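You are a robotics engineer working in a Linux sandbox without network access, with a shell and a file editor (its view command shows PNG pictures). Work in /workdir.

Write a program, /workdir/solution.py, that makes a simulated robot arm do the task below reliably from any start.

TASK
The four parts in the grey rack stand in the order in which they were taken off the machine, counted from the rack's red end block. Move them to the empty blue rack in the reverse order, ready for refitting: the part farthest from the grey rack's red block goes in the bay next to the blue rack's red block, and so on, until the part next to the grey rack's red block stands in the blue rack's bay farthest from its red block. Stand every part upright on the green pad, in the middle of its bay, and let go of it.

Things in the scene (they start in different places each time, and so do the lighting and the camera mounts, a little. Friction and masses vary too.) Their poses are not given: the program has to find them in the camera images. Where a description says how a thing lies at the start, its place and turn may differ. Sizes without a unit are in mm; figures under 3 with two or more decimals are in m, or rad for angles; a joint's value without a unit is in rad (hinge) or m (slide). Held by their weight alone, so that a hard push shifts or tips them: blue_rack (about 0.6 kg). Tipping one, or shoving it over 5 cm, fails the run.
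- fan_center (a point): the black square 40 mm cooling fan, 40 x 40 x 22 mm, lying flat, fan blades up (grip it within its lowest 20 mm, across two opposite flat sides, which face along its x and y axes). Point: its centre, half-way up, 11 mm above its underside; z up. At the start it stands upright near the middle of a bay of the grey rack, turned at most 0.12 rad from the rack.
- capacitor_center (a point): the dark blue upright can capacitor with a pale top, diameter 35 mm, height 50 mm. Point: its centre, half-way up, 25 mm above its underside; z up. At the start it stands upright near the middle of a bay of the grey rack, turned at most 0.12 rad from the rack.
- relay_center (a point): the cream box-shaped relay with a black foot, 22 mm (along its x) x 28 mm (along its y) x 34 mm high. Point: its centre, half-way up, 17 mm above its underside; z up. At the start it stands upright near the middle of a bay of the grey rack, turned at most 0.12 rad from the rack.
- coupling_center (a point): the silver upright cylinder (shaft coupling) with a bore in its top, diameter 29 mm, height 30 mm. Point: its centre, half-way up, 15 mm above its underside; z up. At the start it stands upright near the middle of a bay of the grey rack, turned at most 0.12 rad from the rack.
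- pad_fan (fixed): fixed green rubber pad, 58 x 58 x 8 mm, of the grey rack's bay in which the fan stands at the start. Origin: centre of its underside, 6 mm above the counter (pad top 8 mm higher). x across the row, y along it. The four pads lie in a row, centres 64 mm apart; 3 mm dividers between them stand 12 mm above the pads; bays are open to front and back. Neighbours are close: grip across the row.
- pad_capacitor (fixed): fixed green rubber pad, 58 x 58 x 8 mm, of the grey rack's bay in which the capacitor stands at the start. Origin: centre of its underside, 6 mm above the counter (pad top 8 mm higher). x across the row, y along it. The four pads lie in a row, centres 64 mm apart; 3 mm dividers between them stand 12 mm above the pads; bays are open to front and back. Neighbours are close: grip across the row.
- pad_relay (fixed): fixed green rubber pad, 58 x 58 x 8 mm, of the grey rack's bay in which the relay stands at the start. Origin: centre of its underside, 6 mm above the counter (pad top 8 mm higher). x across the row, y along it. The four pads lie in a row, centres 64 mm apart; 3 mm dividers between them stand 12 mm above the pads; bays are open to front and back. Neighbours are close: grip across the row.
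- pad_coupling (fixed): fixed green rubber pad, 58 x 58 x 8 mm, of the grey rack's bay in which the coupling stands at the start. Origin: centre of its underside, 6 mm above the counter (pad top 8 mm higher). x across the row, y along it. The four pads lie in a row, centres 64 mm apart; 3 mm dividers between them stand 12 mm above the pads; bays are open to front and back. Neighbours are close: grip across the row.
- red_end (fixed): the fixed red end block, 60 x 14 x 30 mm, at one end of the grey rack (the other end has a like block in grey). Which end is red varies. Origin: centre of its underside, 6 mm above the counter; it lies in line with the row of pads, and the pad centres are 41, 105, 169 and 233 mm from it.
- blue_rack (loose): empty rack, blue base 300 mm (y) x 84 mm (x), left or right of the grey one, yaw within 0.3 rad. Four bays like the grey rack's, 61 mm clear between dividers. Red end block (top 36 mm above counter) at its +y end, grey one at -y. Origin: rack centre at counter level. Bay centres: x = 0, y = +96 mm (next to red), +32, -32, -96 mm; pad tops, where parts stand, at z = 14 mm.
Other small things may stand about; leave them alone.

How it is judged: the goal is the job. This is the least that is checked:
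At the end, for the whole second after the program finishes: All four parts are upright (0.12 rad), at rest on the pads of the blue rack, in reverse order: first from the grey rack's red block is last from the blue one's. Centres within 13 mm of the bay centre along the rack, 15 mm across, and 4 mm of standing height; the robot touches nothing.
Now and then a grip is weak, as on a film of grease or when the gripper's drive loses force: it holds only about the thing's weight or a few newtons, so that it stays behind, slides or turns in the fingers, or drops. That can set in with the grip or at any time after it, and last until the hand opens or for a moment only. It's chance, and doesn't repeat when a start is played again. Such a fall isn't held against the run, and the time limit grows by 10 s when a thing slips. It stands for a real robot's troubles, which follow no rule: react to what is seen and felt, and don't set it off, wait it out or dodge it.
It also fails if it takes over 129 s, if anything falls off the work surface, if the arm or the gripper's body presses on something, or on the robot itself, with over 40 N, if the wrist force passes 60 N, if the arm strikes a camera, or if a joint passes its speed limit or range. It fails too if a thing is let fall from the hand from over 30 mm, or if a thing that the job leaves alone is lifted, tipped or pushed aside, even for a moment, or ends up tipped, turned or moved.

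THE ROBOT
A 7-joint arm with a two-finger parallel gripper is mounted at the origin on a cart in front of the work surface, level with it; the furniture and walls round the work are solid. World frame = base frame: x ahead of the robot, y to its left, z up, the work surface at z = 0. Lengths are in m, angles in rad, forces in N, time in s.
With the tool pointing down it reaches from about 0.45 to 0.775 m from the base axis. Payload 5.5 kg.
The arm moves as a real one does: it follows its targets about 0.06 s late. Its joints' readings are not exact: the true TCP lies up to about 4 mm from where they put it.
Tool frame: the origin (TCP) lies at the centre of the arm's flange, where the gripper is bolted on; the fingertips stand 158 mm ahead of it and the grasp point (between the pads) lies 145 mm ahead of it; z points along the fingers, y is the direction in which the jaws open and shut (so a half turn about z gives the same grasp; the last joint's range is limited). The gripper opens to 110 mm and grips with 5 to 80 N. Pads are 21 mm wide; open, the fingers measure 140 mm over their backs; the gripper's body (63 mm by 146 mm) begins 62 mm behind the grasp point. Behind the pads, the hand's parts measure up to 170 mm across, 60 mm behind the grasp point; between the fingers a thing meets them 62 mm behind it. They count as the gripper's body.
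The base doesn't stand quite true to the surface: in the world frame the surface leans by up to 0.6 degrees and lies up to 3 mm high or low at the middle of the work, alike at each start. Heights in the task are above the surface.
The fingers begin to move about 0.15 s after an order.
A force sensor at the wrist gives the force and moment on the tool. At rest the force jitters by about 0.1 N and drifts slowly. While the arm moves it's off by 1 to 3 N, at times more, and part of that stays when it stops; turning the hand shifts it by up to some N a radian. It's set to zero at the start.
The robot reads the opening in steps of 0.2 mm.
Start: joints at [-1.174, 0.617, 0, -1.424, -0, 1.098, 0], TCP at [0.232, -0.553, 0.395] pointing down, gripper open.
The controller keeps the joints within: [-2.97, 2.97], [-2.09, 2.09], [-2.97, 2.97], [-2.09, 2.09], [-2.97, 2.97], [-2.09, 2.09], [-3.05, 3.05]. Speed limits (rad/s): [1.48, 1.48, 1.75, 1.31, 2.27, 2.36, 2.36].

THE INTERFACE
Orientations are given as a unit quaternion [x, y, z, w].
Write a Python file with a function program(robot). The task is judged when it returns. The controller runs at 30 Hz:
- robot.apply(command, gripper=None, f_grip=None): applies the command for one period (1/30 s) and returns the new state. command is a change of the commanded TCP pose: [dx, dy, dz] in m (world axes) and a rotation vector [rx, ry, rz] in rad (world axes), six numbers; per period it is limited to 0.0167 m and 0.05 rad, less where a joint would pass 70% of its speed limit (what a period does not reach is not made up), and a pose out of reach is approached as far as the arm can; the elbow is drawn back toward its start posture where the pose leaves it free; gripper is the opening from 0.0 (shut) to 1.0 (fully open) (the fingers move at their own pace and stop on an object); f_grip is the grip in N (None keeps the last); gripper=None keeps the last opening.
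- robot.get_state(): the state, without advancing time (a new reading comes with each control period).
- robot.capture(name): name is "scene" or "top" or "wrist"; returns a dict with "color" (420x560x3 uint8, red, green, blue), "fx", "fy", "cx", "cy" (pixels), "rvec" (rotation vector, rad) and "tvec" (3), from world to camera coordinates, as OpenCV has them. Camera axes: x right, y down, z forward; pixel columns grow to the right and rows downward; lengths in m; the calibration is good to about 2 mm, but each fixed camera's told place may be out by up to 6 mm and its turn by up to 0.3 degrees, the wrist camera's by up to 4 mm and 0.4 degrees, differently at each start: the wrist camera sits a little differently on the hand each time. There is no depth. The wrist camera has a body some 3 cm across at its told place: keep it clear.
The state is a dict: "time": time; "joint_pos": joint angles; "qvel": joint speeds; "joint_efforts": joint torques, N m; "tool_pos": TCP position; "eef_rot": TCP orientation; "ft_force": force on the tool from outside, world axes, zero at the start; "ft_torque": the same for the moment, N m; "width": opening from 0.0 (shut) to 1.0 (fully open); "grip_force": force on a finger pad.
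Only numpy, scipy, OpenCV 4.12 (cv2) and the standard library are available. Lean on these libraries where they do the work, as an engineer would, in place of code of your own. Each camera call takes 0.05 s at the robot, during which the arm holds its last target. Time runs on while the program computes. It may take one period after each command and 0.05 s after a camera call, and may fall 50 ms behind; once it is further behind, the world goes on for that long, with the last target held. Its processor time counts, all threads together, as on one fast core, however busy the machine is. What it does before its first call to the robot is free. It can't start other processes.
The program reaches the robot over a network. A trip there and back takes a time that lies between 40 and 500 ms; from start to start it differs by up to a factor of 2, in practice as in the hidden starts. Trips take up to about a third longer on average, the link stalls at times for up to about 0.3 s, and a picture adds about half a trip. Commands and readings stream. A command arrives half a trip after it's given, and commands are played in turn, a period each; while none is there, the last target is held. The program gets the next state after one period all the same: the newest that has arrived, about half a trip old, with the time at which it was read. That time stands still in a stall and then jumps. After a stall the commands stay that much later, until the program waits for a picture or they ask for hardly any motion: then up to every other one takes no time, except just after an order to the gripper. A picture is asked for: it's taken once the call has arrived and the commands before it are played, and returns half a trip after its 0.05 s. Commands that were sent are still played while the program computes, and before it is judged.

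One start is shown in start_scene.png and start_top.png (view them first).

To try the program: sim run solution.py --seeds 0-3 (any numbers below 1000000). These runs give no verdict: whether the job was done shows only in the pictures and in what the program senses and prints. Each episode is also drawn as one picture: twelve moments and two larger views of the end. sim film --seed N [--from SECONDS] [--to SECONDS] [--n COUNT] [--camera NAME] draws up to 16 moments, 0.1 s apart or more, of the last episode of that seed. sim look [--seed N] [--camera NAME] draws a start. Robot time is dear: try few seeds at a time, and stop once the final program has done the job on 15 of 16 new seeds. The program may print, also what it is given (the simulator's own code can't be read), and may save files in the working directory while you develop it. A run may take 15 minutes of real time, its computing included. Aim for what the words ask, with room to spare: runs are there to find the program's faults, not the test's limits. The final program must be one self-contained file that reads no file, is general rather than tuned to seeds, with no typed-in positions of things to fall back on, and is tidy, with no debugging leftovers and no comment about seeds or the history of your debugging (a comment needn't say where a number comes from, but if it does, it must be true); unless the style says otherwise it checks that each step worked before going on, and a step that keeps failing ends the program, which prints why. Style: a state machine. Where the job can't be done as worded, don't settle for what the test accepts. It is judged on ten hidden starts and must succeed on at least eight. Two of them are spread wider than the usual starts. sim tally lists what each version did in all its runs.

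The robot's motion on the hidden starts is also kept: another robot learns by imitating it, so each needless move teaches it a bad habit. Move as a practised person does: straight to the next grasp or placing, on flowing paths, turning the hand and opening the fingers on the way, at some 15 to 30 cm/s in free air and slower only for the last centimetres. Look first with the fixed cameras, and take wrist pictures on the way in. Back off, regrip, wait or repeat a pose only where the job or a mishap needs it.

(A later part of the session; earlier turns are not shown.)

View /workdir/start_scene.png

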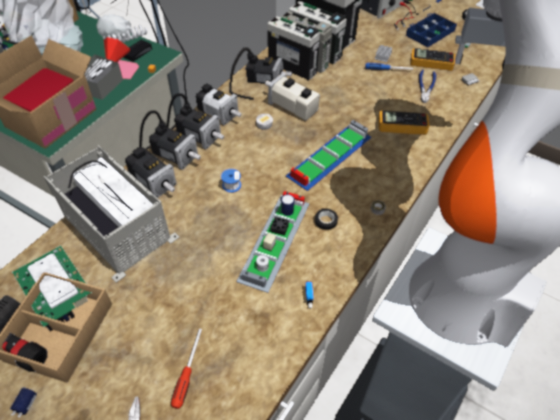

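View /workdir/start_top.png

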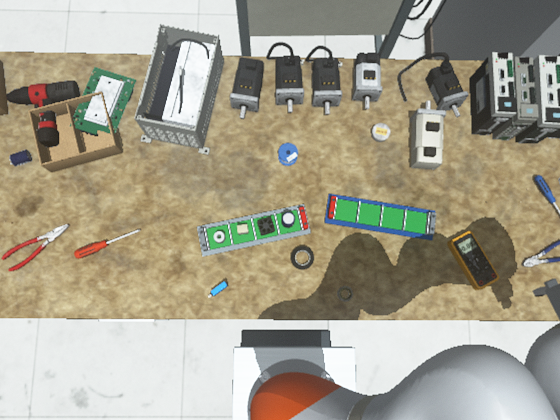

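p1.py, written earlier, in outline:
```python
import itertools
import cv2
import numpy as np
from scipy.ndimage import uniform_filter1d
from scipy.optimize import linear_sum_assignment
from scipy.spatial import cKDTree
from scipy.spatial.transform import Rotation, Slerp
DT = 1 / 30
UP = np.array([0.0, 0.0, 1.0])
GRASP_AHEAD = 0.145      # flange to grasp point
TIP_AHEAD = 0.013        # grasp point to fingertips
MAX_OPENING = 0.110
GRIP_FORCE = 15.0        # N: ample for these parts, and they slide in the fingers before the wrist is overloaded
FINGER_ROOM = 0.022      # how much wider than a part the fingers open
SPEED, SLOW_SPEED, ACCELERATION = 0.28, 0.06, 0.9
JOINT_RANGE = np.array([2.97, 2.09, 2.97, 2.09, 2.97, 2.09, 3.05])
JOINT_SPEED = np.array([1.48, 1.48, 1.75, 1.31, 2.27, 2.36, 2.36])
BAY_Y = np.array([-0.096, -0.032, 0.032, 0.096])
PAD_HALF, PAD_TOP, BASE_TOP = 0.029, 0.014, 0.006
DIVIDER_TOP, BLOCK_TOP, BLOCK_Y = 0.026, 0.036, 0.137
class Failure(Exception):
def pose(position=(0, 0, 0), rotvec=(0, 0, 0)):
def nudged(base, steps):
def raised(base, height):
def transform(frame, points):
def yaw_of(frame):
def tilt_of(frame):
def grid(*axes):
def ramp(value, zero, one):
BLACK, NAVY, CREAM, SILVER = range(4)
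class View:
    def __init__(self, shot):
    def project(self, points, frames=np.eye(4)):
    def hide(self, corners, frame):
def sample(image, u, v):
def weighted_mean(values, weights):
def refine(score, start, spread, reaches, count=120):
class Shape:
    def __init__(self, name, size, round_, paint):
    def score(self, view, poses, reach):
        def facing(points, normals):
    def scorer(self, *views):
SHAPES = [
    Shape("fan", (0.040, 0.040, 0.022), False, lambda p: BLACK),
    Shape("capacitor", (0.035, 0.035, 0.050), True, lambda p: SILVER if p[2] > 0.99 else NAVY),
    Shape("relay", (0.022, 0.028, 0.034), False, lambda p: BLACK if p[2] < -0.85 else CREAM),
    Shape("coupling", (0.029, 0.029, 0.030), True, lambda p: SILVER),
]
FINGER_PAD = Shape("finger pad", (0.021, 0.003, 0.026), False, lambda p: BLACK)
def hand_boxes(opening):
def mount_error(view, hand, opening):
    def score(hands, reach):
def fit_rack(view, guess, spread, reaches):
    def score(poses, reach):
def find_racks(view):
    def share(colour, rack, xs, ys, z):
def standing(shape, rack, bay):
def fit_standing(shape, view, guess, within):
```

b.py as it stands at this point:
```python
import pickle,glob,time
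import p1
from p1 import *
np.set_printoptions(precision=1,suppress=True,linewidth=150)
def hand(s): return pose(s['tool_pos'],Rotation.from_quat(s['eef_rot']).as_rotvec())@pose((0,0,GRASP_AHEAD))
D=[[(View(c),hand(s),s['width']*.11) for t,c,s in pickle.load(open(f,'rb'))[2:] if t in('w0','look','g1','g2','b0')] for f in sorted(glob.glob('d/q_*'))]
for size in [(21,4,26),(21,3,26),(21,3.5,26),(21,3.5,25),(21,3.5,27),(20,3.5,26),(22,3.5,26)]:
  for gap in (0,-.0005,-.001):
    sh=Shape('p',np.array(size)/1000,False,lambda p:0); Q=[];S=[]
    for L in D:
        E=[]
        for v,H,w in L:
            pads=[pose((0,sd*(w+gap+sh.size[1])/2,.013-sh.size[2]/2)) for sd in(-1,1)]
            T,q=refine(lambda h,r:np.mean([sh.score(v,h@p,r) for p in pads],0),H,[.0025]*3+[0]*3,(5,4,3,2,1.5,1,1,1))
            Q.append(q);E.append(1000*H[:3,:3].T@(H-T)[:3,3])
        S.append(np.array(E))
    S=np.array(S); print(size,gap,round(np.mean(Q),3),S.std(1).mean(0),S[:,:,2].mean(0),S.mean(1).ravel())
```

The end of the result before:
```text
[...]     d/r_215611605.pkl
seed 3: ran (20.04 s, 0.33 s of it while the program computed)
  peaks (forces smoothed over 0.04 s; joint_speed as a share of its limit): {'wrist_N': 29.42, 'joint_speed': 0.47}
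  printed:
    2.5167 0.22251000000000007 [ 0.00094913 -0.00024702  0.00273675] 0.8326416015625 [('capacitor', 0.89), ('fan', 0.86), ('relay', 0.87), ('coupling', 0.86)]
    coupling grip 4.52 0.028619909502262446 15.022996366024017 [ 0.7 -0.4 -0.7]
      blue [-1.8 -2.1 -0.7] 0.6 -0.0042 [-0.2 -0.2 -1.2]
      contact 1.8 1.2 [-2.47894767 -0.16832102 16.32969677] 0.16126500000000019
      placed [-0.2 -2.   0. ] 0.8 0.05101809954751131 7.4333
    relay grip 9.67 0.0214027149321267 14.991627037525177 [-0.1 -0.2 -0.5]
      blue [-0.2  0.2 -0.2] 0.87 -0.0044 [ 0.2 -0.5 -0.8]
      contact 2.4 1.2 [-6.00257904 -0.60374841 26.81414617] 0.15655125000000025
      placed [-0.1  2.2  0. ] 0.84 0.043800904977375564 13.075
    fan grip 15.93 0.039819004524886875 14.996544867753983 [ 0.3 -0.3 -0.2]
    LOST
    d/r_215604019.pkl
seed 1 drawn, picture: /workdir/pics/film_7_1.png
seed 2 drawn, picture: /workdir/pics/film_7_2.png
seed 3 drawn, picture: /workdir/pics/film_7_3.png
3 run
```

```bash
cd /workdir; cat > show.py <<'E'
import sys,pickle,cv2,numpy as np
pics,st=pickle.load(open(sys.argv[1],'rb'))
sel=[pics[int(i)] for i in sys.argv[2].split(',')] if len(sys.argv)>2 else pics
im=[cv2.putText(c['color'][...,::-1].copy(),'%.1f'%s['time'],(5,20),0,.7,(255,255,0),2) for n,c,s in sel]
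while len(im)%3: im.append(im[0]*0)
cv2.imwrite('m.png',np.vstack([np.hstack(im[i:i+3]) for i in range(0,len(im),3)]))
E
cat > tr.py <<'E'
import sys,pickle,numpy as np
np.set_printoptions(precision=1,suppress=True)
pics,st=pickle.load(open(sys.argv[1],'rb'))
for s,g,c in st[::int(sys.argv[4]) if len(sys.argv)>4 else 1]:
    if float(sys.argv[2])<s['time']<float(sys.argv[3]): print('%.2f'%s['time'],s['tool_pos']*1000,'w %.1f gf %.1f'%(s['width']*110,s['grip_force']),s['ft_force'],'g %.2f'%g,c[:3]*1000)
E
python3 tr.py d/r_215604019.pkl 15.3 20 2; python3 tr.py d/r_215604019.pkl 11.5 13.3;  python3 show.py d/r_215604019.pkl; sim film --seed 3 --from 15.9 --to 19 --n 12
```

View /workdir/m.png

View /workdir/pics/film_7_3.png

```text
15.37 [ 513.1 -186.8  186.3] w 62.0 gf 0.0 [ 0.7  0.3 -0.9] g 0.56 [ 0.   0.  -0.2]
15.44 [ 513.  -186.8  181.2] w 62.0 gf 0.0 [-0.4 -0.8 -0.6] g 0.00 [0. 0. 0.]
15.50 [ 513.  -186.8  177.8] w 62.0 gf 0.0 [ 0.6  0.1 -0.4] g 0.00 [0. 0. 0.]
15.57 [ 513.  -186.8  174.8] w 62.0 gf 0.0 [ 0.1 -0.5 -1.1] g 0.00 [0. 0. 0.]
15.63 [ 513.  -186.8  173.1] w 62.0 gf 0.0 [ 0.5 -0.  -0.4] g 0.00 [0. 0. 0.]
15.71 [ 513.  -186.8  172.5] w 62.0 gf 0.0 [ 0.5 -0.2 -0.4] g 0.00 [0. 0. 0.]
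15.77 [ 513.1 -186.8  172.5] w 62.0 gf 0.0 [ 0.6 -0.  -0.2] g 0.00 [0. 0. 0.]
15.83 [ 513.1 -186.8  172.6] w 59.0 gf 0.0 [ 0.6 -0.3 -0.2] g 0.00 [0. 0. 0.]
15.90 [ 513.1 -186.8  172.6] w 39.8 gf 10.3 [ 0.1  0.  -0.8] g 0.00 [0. 0. 0.]
15.97 [ 513.1 -186.8  172.6] w 39.8 gf 15.0 [ 0.2 -0.2 -0.5] g 0.00 [0.  0.  0.2]
16.03 [ 513.1 -186.8  172.6] w 39.8 gf 15.0 [ 0.3 -0.2 -0.3] g 0.00 [0.  0.  0.9]
16.10 [ 513.1 -186.8  172.6] w 39.8 gf 8.8 [ 0.6 -0.1 -0.1] g 0.00 [0.  0.  2.5]
16.18 [ 513.1 -186.8  172.6] w 39.8 gf 5.1 [ 0.5 -0.3 -0.1] g 0.00 [0.  0.  4.5]
16.23 [ 513.1 -186.8  172.6] w 39.8 gf 5.0 [ 0.5 -0.3 -0.4] g 0.00 [0.  0.  6.4]
16.30 [ 513.  -186.8  173.1] w 39.8 gf 5.0 [ 0.3 -0.4 -0.8] g 0.00 [0.  0.1 7.2]
16.37 [ 513.  -186.8  175.3] w 39.8 gf 5.0 [-0.5 -0.6 -2.2] g 0.00 [0.  1.7 6.7]
16.43 [ 512.9 -186.8  180.5] w 39.8 gf 5.0 [-1.1 -0.1 -2.5] g 0.00 [0.  3.5 5.4]
16.50 [ 512.9 -186.8  189.7] w 37.6 gf 0.0 [-0.7 -0.4 -2.4] g 0.00 [0.  5.5 4.3]
16.57 [ 513.  -186.8  202.4] w 9.2 gf 0.0 [ 0.6 -0.5 -0.2] g 0.00 [0.  7.5 3.2]
16.64 [ 513.1 -185.9  218.3] w 2.0 gf 0.0 [-1.  -2.   1.2] g 0.00 [0.  8.8 1.8]
16.70 [ 513.1 -182.7  229.6] w 0.5 gf 0.0 [-0.3 -4.   2.4] g 0.00 [0.  9.3 0.7]
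16.77 [ 513.1 -175.4  240.4] w 0.5 gf 0.0 [ 0.6 -2.3  0.8] g 0.00 [0.  9.3 0. ]
16.83 [ 513.2 -164.2  248.9] w 0.5 gf 0.0 [ 1.6 -0.8 -0.7] g 0.00 [0.  9.3 0. ]
16.90 [ 513.2 -149.1  254.9] w 0.5 gf 0.0 [-0.7 -0.2  0.1] g 0.00 [0.  9.3 0. ]
16.98 [ 513.3 -129.2  258.8] w 0.5 gf 0.0 [-0.1  0.3  1.4] g 0.00 [ 0.   9.3 -0. ]
17.03 [ 513.3 -112.8  259.9] w 0.5 gf 0.0 [-0.   0.1  2.2] g 0.00 [ 0.   9.3 -0. ]
17.10 [513.3 -94.1 260.1] w 0.5 gf 0.0 [0.4 1.3 0.6] g 0.00 [0.  9.3 0. ]
17.17 [513.3 -75.4 260. ] w 0.5 gf 0.0 [ 0.9  1.  -3. ] g 0.00 [0.  9.3 0. ]
17.23 [513.4 -56.7 260. ] w 0.5 gf 0.0 [ 0.  -1.5 -1.9] g 0.00 [0.  9.3 0. ]
17.30 [513.4 -38.1 260. ] w 0.5 gf 0.0 [ 0.9 -1.1 -2.4] g 0.00 [0.  9.3 0. ]
17.38 [513.4 -17.1 260. ] w 0.5 gf 0.0 [ 1.2 -2.1 -0.8] g 0.00 [ 0.   9.3 -0. ]
17.43 [513.4  -0.8 260. ] w 0.5 gf 0.0 [-0.6 -0.7 -1.5] g 0.00 [ 0.   9.3 -0. ]
17.51 [513.5  20.2 260. ] w 0.5 gf 0.0 [ 0.  -0.4 -2.2] g 0.00 [ 0.   9.3 -0. ]
17.57 [513.5  36.6 260. ] w 0.5 gf 0.0 [-1.   0.3 -0.3] g 0.00 [0.  9.3 0. ]
17.62 [513.5  52.9 260. ] w 0.5 gf 0.0 [-1.3 -0.4 -0.7] g 0.00 [0.  9.3 0. ]
17.70 [513.5  73.9 260. ] w 0.5 gf 0.0 [2.8 0.6 1.1] g 0.00 [ 0.   9.3 -0.3]
17.77 [513.6  92.6 260. ] w 0.5 gf 0.0 [ 1.7 -0.2  0.2] g 0.00 [ 0.   9.2 -1.3]
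17.83 [513.6 111.2 260. ] w 0.5 gf 0.0 [-1.   1.8 -0.6] g 0.00 [ 0.   8.2 -2.6]
17.91 [513.6 132.2 260. ] w 0.5 gf 0.0 [-1.9  0.2 -1.6] g 0.00 [ 0.   6.4 -3.8]
17.97 [513.7 148.6 259.9] w 0.5 gf 0.0 [ 0.5 -1.   0.2] g 0.00 [ 0.   4.3 -4.9]
18.03 [513.7 167.2 259. ] w 0.5 gf 0.0 [ 0.3 -1.2  1.8] g 0.00 [ 0.   2.4 -5.6]
18.09 [513.8 183.1 256.7] w 0.5 gf 0.0 [-1.8  1.   2. ] g 0.00 [ 0.   0.7 -5.2]
18.18 [513.8 203.2 250.1] w 0.5 gf 0.0 [ 1.7 -0.5  1. ] g 0.00 [ 0.   0.  -3.4]
18.23 [513.7 214.  243.2] w 0.5 gf 0.0 [1.3 1.6 1.1] g 0.00 [ 0.   0.  -1.6]
18.30 [513.7 222.4 233.2] w 0.5 gf 0.0 [0.8 3.6 1.5] g 0.00 [ 0.   0.  -0.4]
18.37 [513.7 226.9 222.2] w 0.5 gf 0.0 [-0.9  2.1 -0.5] g 0.00 [0. 0. 0.]
11.53 [500.9 164.5 220.3] w 21.4 gf 15.0 [-0.8  2.  -1.5] g 0.00 [ 0.   0.  -0.6]
11.57 [500.8 165.2 215.7] w 21.4 gf 15.0 [-0.7  1.7 -2.2] g 0.00 [ 0.   0.  -0.3]
11.61 [500.8 165.4 211.1] w 21.4 gf 15.0 [ 0.2  0.3 -3.1] g 0.00 [ 0.   0.  -0.1]
11.62 [500.8 165.4 209.7] w 21.4 gf 15.0 [ 0.5  0.1 -2.8] g 0.00 [0. 0. 0.]
11.95 [500.9 165.4 204.8] w 21.4 gf 15.0 [ 0.2 -0.3 -0.9] g 0.00 [-0.   0.  -0.2]
11.98 [500.9 165.4 204.8] w 21.4 gf 15.0 [ 0.2 -0.2 -0.9] g 0.00 [-0.   0.  -0.4]
12.01 [500.9 165.4 204.8] w 21.4 gf 15.0 [ 0.  -0.4 -0.7] g 0.00 [-0.   0.  -0.9]
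12.05 [500.9 165.4 204.7] w 21.4 gf 15.0 [-0.  -0.4 -0.4] g 0.00 [-0.   0.  -1.6]
12.08 [500.9 165.4 204.4] w 21.4 gf 15.0 [-0.  -0.3  0.2] g 0.00 [-0.   0.  -2.5]
12.12 [500.9 165.4 203.8] w 21.4 gf 15.0 [ 0.3 -0.1  1.2] g 0.00 [-0.   0.  -3.1]
12.16 [501.  165.4 202.1] w 21.4 gf 15.0 [ 0.3 -0.5  1. ] g 0.00 [-0.   0.  -3.4]
12.18 [501.  165.4 200.6] w 21.4 gf 15.0 [-0.4 -0.8  1.6] g 0.00 [-0.   0.  -3.3]
12.21 [501.  165.4 198.8] w 21.4 gf 15.0 [-0.4 -0.5 -0.5] g 0.00 [-0.  0. -3.]
12.26 [500.9 165.5 194.7] w 21.4 gf 15.0 [-0.2  0.   1.5] g 0.00 [-0.   0.  -2.5]
12.28 [500.9 165.5 193.2] w 21.4 gf 15.0 [-0.4 -0.1  0.8] g 0.00 [-0.   0.  -2.2]
12.32 [500.9 165.5 189.2] w 21.4 gf 15.0 [-0.3  0.1 -1.1] g 0.00 [-0.   0.  -1.8]
12.36 [500.8 165.5 185.7] w 21.4 gf 15.0 [ 0.2 -0.3 -1.8] g 0.00 [-0.   0.  -1.5]
12.38 [500.8 165.5 183.8] w 21.4 gf 15.0 [-0.1  0.4 -1.5] g 0.00 [-0.   0.  -1.1]
12.42 [500.8 165.5 181.7] w 21.4 gf 15.0 [ 0.4 -0.  -1.7] g 0.00 [-0.   0.  -0.7]
12.45 [500.8 165.5 179.9] w 21.4 gf 15.0 [ 0.5 -0.4 -1.7] g 0.00 [-0.   0.  -0.4]
12.48 [500.7 165.5 178.4] w 21.4 gf 15.0 [ 0.3 -0.3 -1.7] g 0.00 [-0.   0.  -0.2]
12.50 [500.7 165.5 177.8] w 21.4 gf 15.0 [ 0.3 -0.4 -1.3] g 0.00 [ 0.   0.  -0.1]
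12.54 [500.8 165.6 177. ] w 21.4 gf 15.0 [-5.8 -1.1 26. ] g 0.00 [ 0.   0.  -0.1]
12.58 [500.8 165.6 176.7] w 21.4 gf 15.0 [-5.1 -1.2 26.8] g 0.40 [0. 0. 0.]
12.62 [500.9 165.6 176.5] w 21.4 gf 15.0 [-5.4 -1.7 28.2] g 0.40 [0. 0. 0.]
12.65 [500.9 165.7 176.5] w 21.4 gf 15.0 [-7.1 -1.7 28. ] g 0.40 [0. 0. 0.]
12.68 [500.9 165.7 176.4] w 21.4 gf 15.0 [-5.6 -1.5 29.2] g 0.40 [0. 0. 0.]
12.72 [500.9 165.7 176.4] w 21.4 gf 15.0 [-6.  -1.3 27.6] g 0.40 [0. 0. 0.]
12.75 [500.9 165.7 176.4] w 21.4 gf 15.0 [-6.3 -1.9 28. ] g 0.40 [0. 0. 0.]
12.78 [500.9 165.7 176.4] w 21.4 gf 15.0 [-6.1 -1.6 27.6] g 0.40 [0. 0. 0.]
12.82 [500.9 165.6 176.2] w 26.1 gf 0.0 [ 0.6 -0.1 -0.7] g 0.40 [0. 0. 0.]
12.85 [500.8 165.6 176. ] w 34.3 gf 0.0 [-0.  -0.5 -0.7] g 0.40 [0. 0. 0.]
12.88 [500.8 165.6 175.9] w 39.3 gf 0.0 [ 0.1 -0.2 -0.7] g 0.40 [0. 0. 0.]
13.10 [500.8 165.5 175.9] w 44.0 gf 0.0 [-0.  -0.3 -0.4] g 0.56 [0.  0.  0.2]
13.13 [500.8 165.6 175.9] w 44.0 gf 0.0 [ 0.  -0.3 -0.3] g 0.56 [0.  0.  0.4]
13.18 [500.8 165.6 175.9] w 44.0 gf 0.0 [ 0.2 -0.2 -0.6] g 0.56 [0.  0.  0.9]
13.21 [500.8 165.6 176. ] w 44.0 gf 0.0 [-0.2  0.  -0.7] g 0.56 [0.  0.  1.6]
13.23 [500.8 165.6 176.1] w 44.0 gf 0.0 [-0.1 -0.5 -1. ] g 0.56 [0.  0.  2.5]
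13.26 [500.7 165.6 176.4] w 44.0 gf 0.0 [-0.6 -0.7 -1.7] g 0.56 [0.  0.  3.4]
picture: /workdir/pics/part_0_3.png
```

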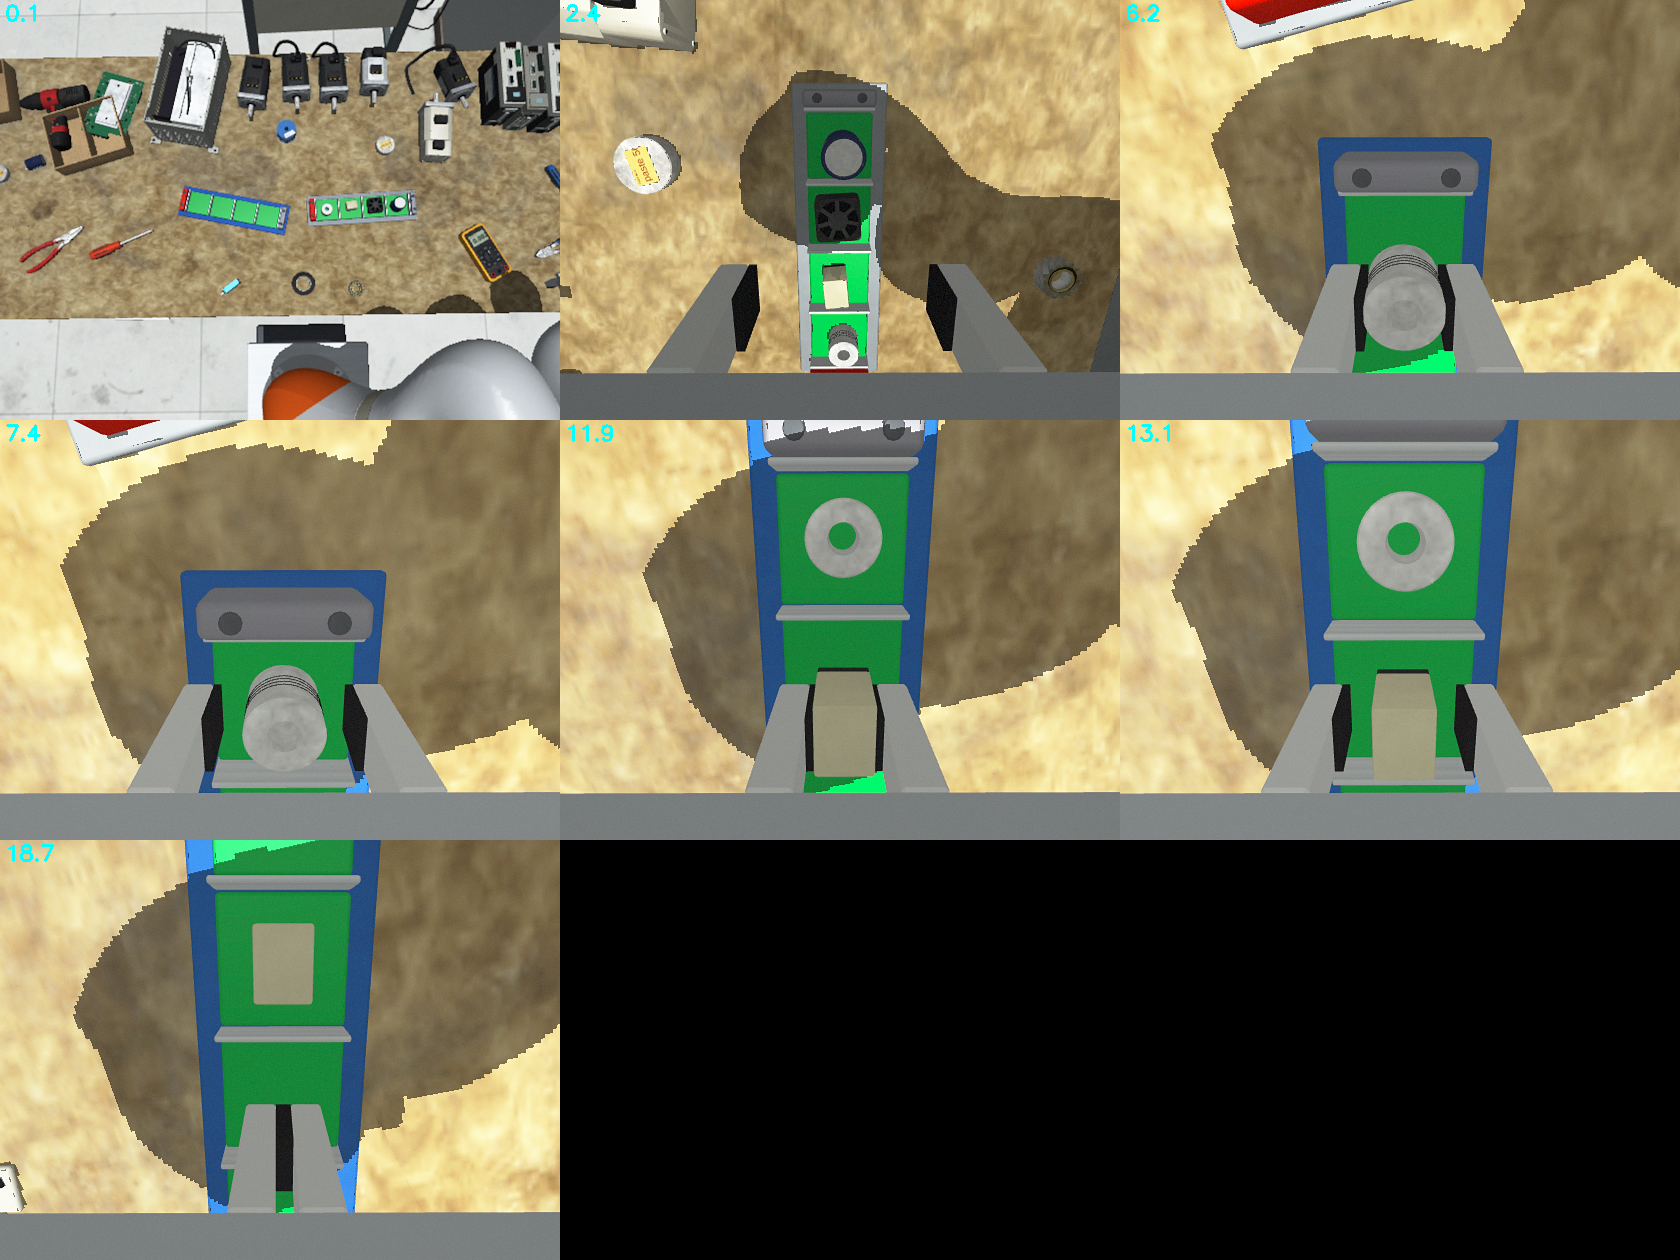

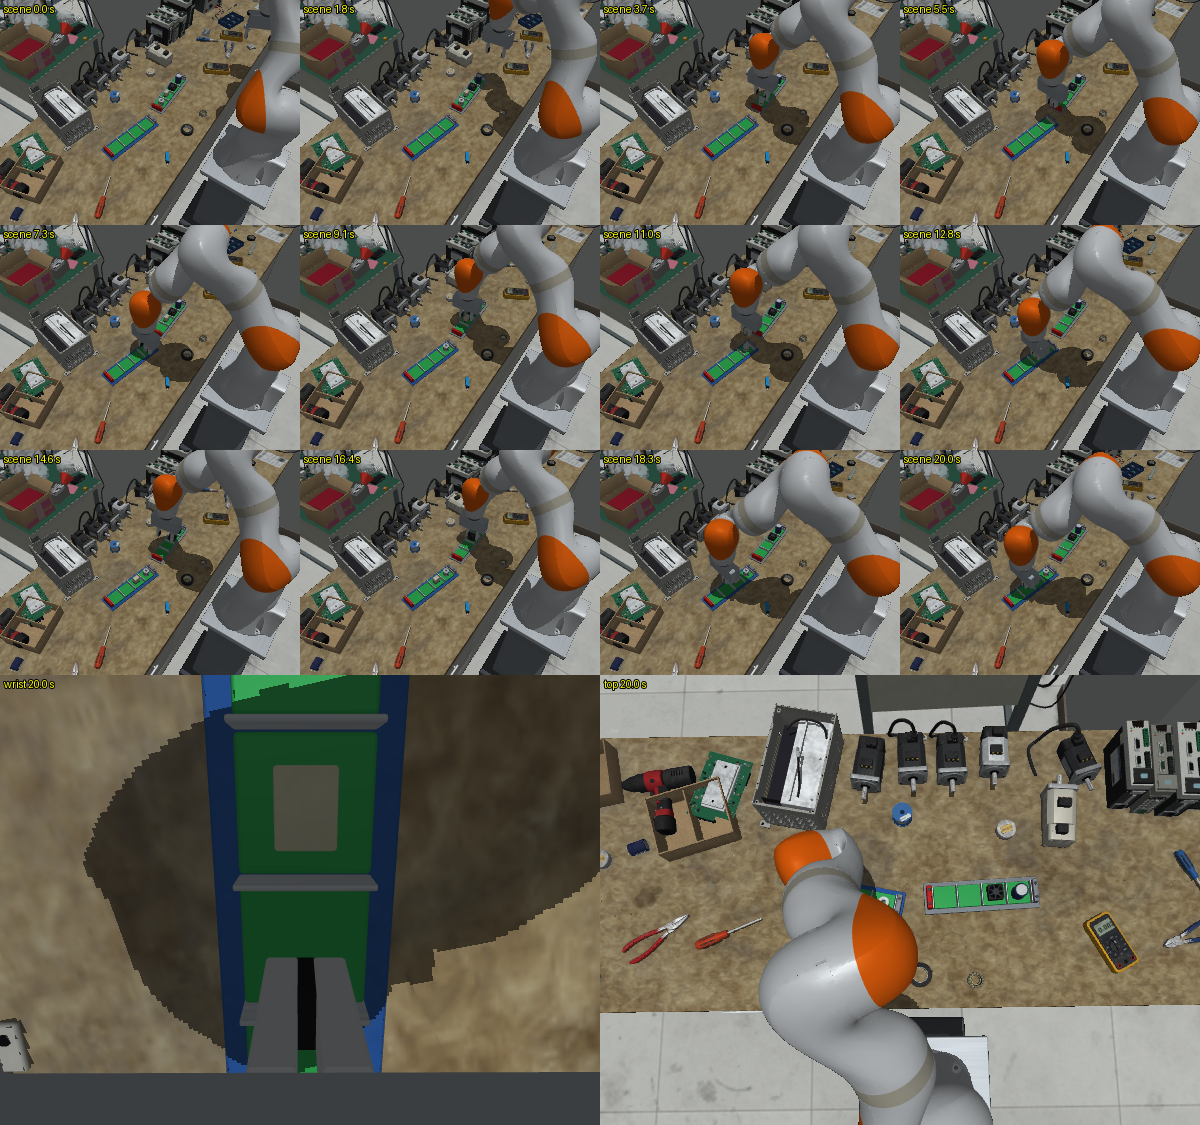

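```bash
cd /workdir; cat > b.py <<'E'
import pickle,glob,time
import p1
from p1 import *
np.set_printoptions(precision=1,suppress=True,linewidth=170)
def hand(s): return pose(s['tool_pos'],Rotation.from_quat(s['eef_rot']).as_rotvec())@pose((0,0,GRASP_AHEAD))
for f in sorted(glob.glob('d/r_*')):
  pics,st=pickle.load(open(f,'rb'))
  G0,B0,_,_=find_racks(View(pics[0][1])); V=[]
  for n,c,s in pics[1:]:
    v=View(c);H=hand(s);w=s['width']*.11
    if not V: E=mount_error(v,H,w)
    v.camera[:3,3]+=H[:3,:3]@E
    for b in hand_boxes(w): v.hide(b,H)
    V.append(v)
  for half in(.029,.0287,.0284):
    p1.PAD_HALF=half
    G,q=fit_rack(V[0],G0,[.007,.007,.004,0,0,.015],(6,5,4,3,2,1.5,1,1,1,1)); B=nudged(B0,np.r_[(G-G0)[:3,3],0,0,0]); z=[];Q=[]
    for v in V[1:]:
        B,q2=fit_rack(v,B,[.003,.003,.002,0,0,.006],(8,6,4,3,2,1.5,1,1,1)); z.append(B[2,3]*1000);Q.append(q2)
    print(half,round(G[2,3]*1000,1),np.array(z),round(q,2),np.mean(Q).round(3))
  # grip and contact heights
  g=[];prev=0;c=[];armed=False
  for s,_,_ in st:
    if s['grip_force']>10 and prev<=10: g.append(hand(s)[2,3]);armed=True
    prev=s['grip_force']
    if armed and s['ft_force'][2]>6: c.append(hand(s)[2,3]-g[-1]);armed=False
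  print('  contact - grip',np.array(c)*1000)
E
python3 b.py
```

```text
0.029 -3.6 [-3.9 -2.8 -4.3 -2.7 -3.5] 0.83 0.78
0.0287 -2.4 [-3.1 -1.9 -2.9 -2.2 -2.6] 0.84 0.821
0.0284 -1.5 [-1.5 -1.4 -1.7 -1.7 -1.5] 0.8 0.79
  contact - grip [1.  1.5]
0.029 -4.2 [-3.5 -3.2 -3.9 -2.9 -4.3 -3.3 -4.4 -2.5 -1.9] 0.82 0.75
0.0287 -3.1 [-2.4 -2.3 -2.9 -2.  -2.8 -2.2 -2.7 -1.8 -0.7] 0.83 0.79
0.0284 -2.4 [-1.3 -1.4 -1.8 -1.7 -1.5 -1.7 -1.9 -1.  -0.6] 0.8 0.754
  contact - grip [2.3 2.5 2.5 2.2]
0.029 -0.5 [-3.8 -5.5 -5.9 -5.4 -5.1 -4.9 -5.3 -4.5 -3.4] 0.83 0.739
0.0287 0.6 [-3.1 -4.1 -4.7 -4.  -4.2 -3.9 -4.3 -3.8 -2.6] 0.85 0.788
0.0284 0.9 [-1.3 -3.2 -3.4 -3.5 -3.5 -3.6 -3.2 -3.  -2.4] 0.84 0.746
  contact - grip [-2.7 -4.3  2.3 -2.6]
```

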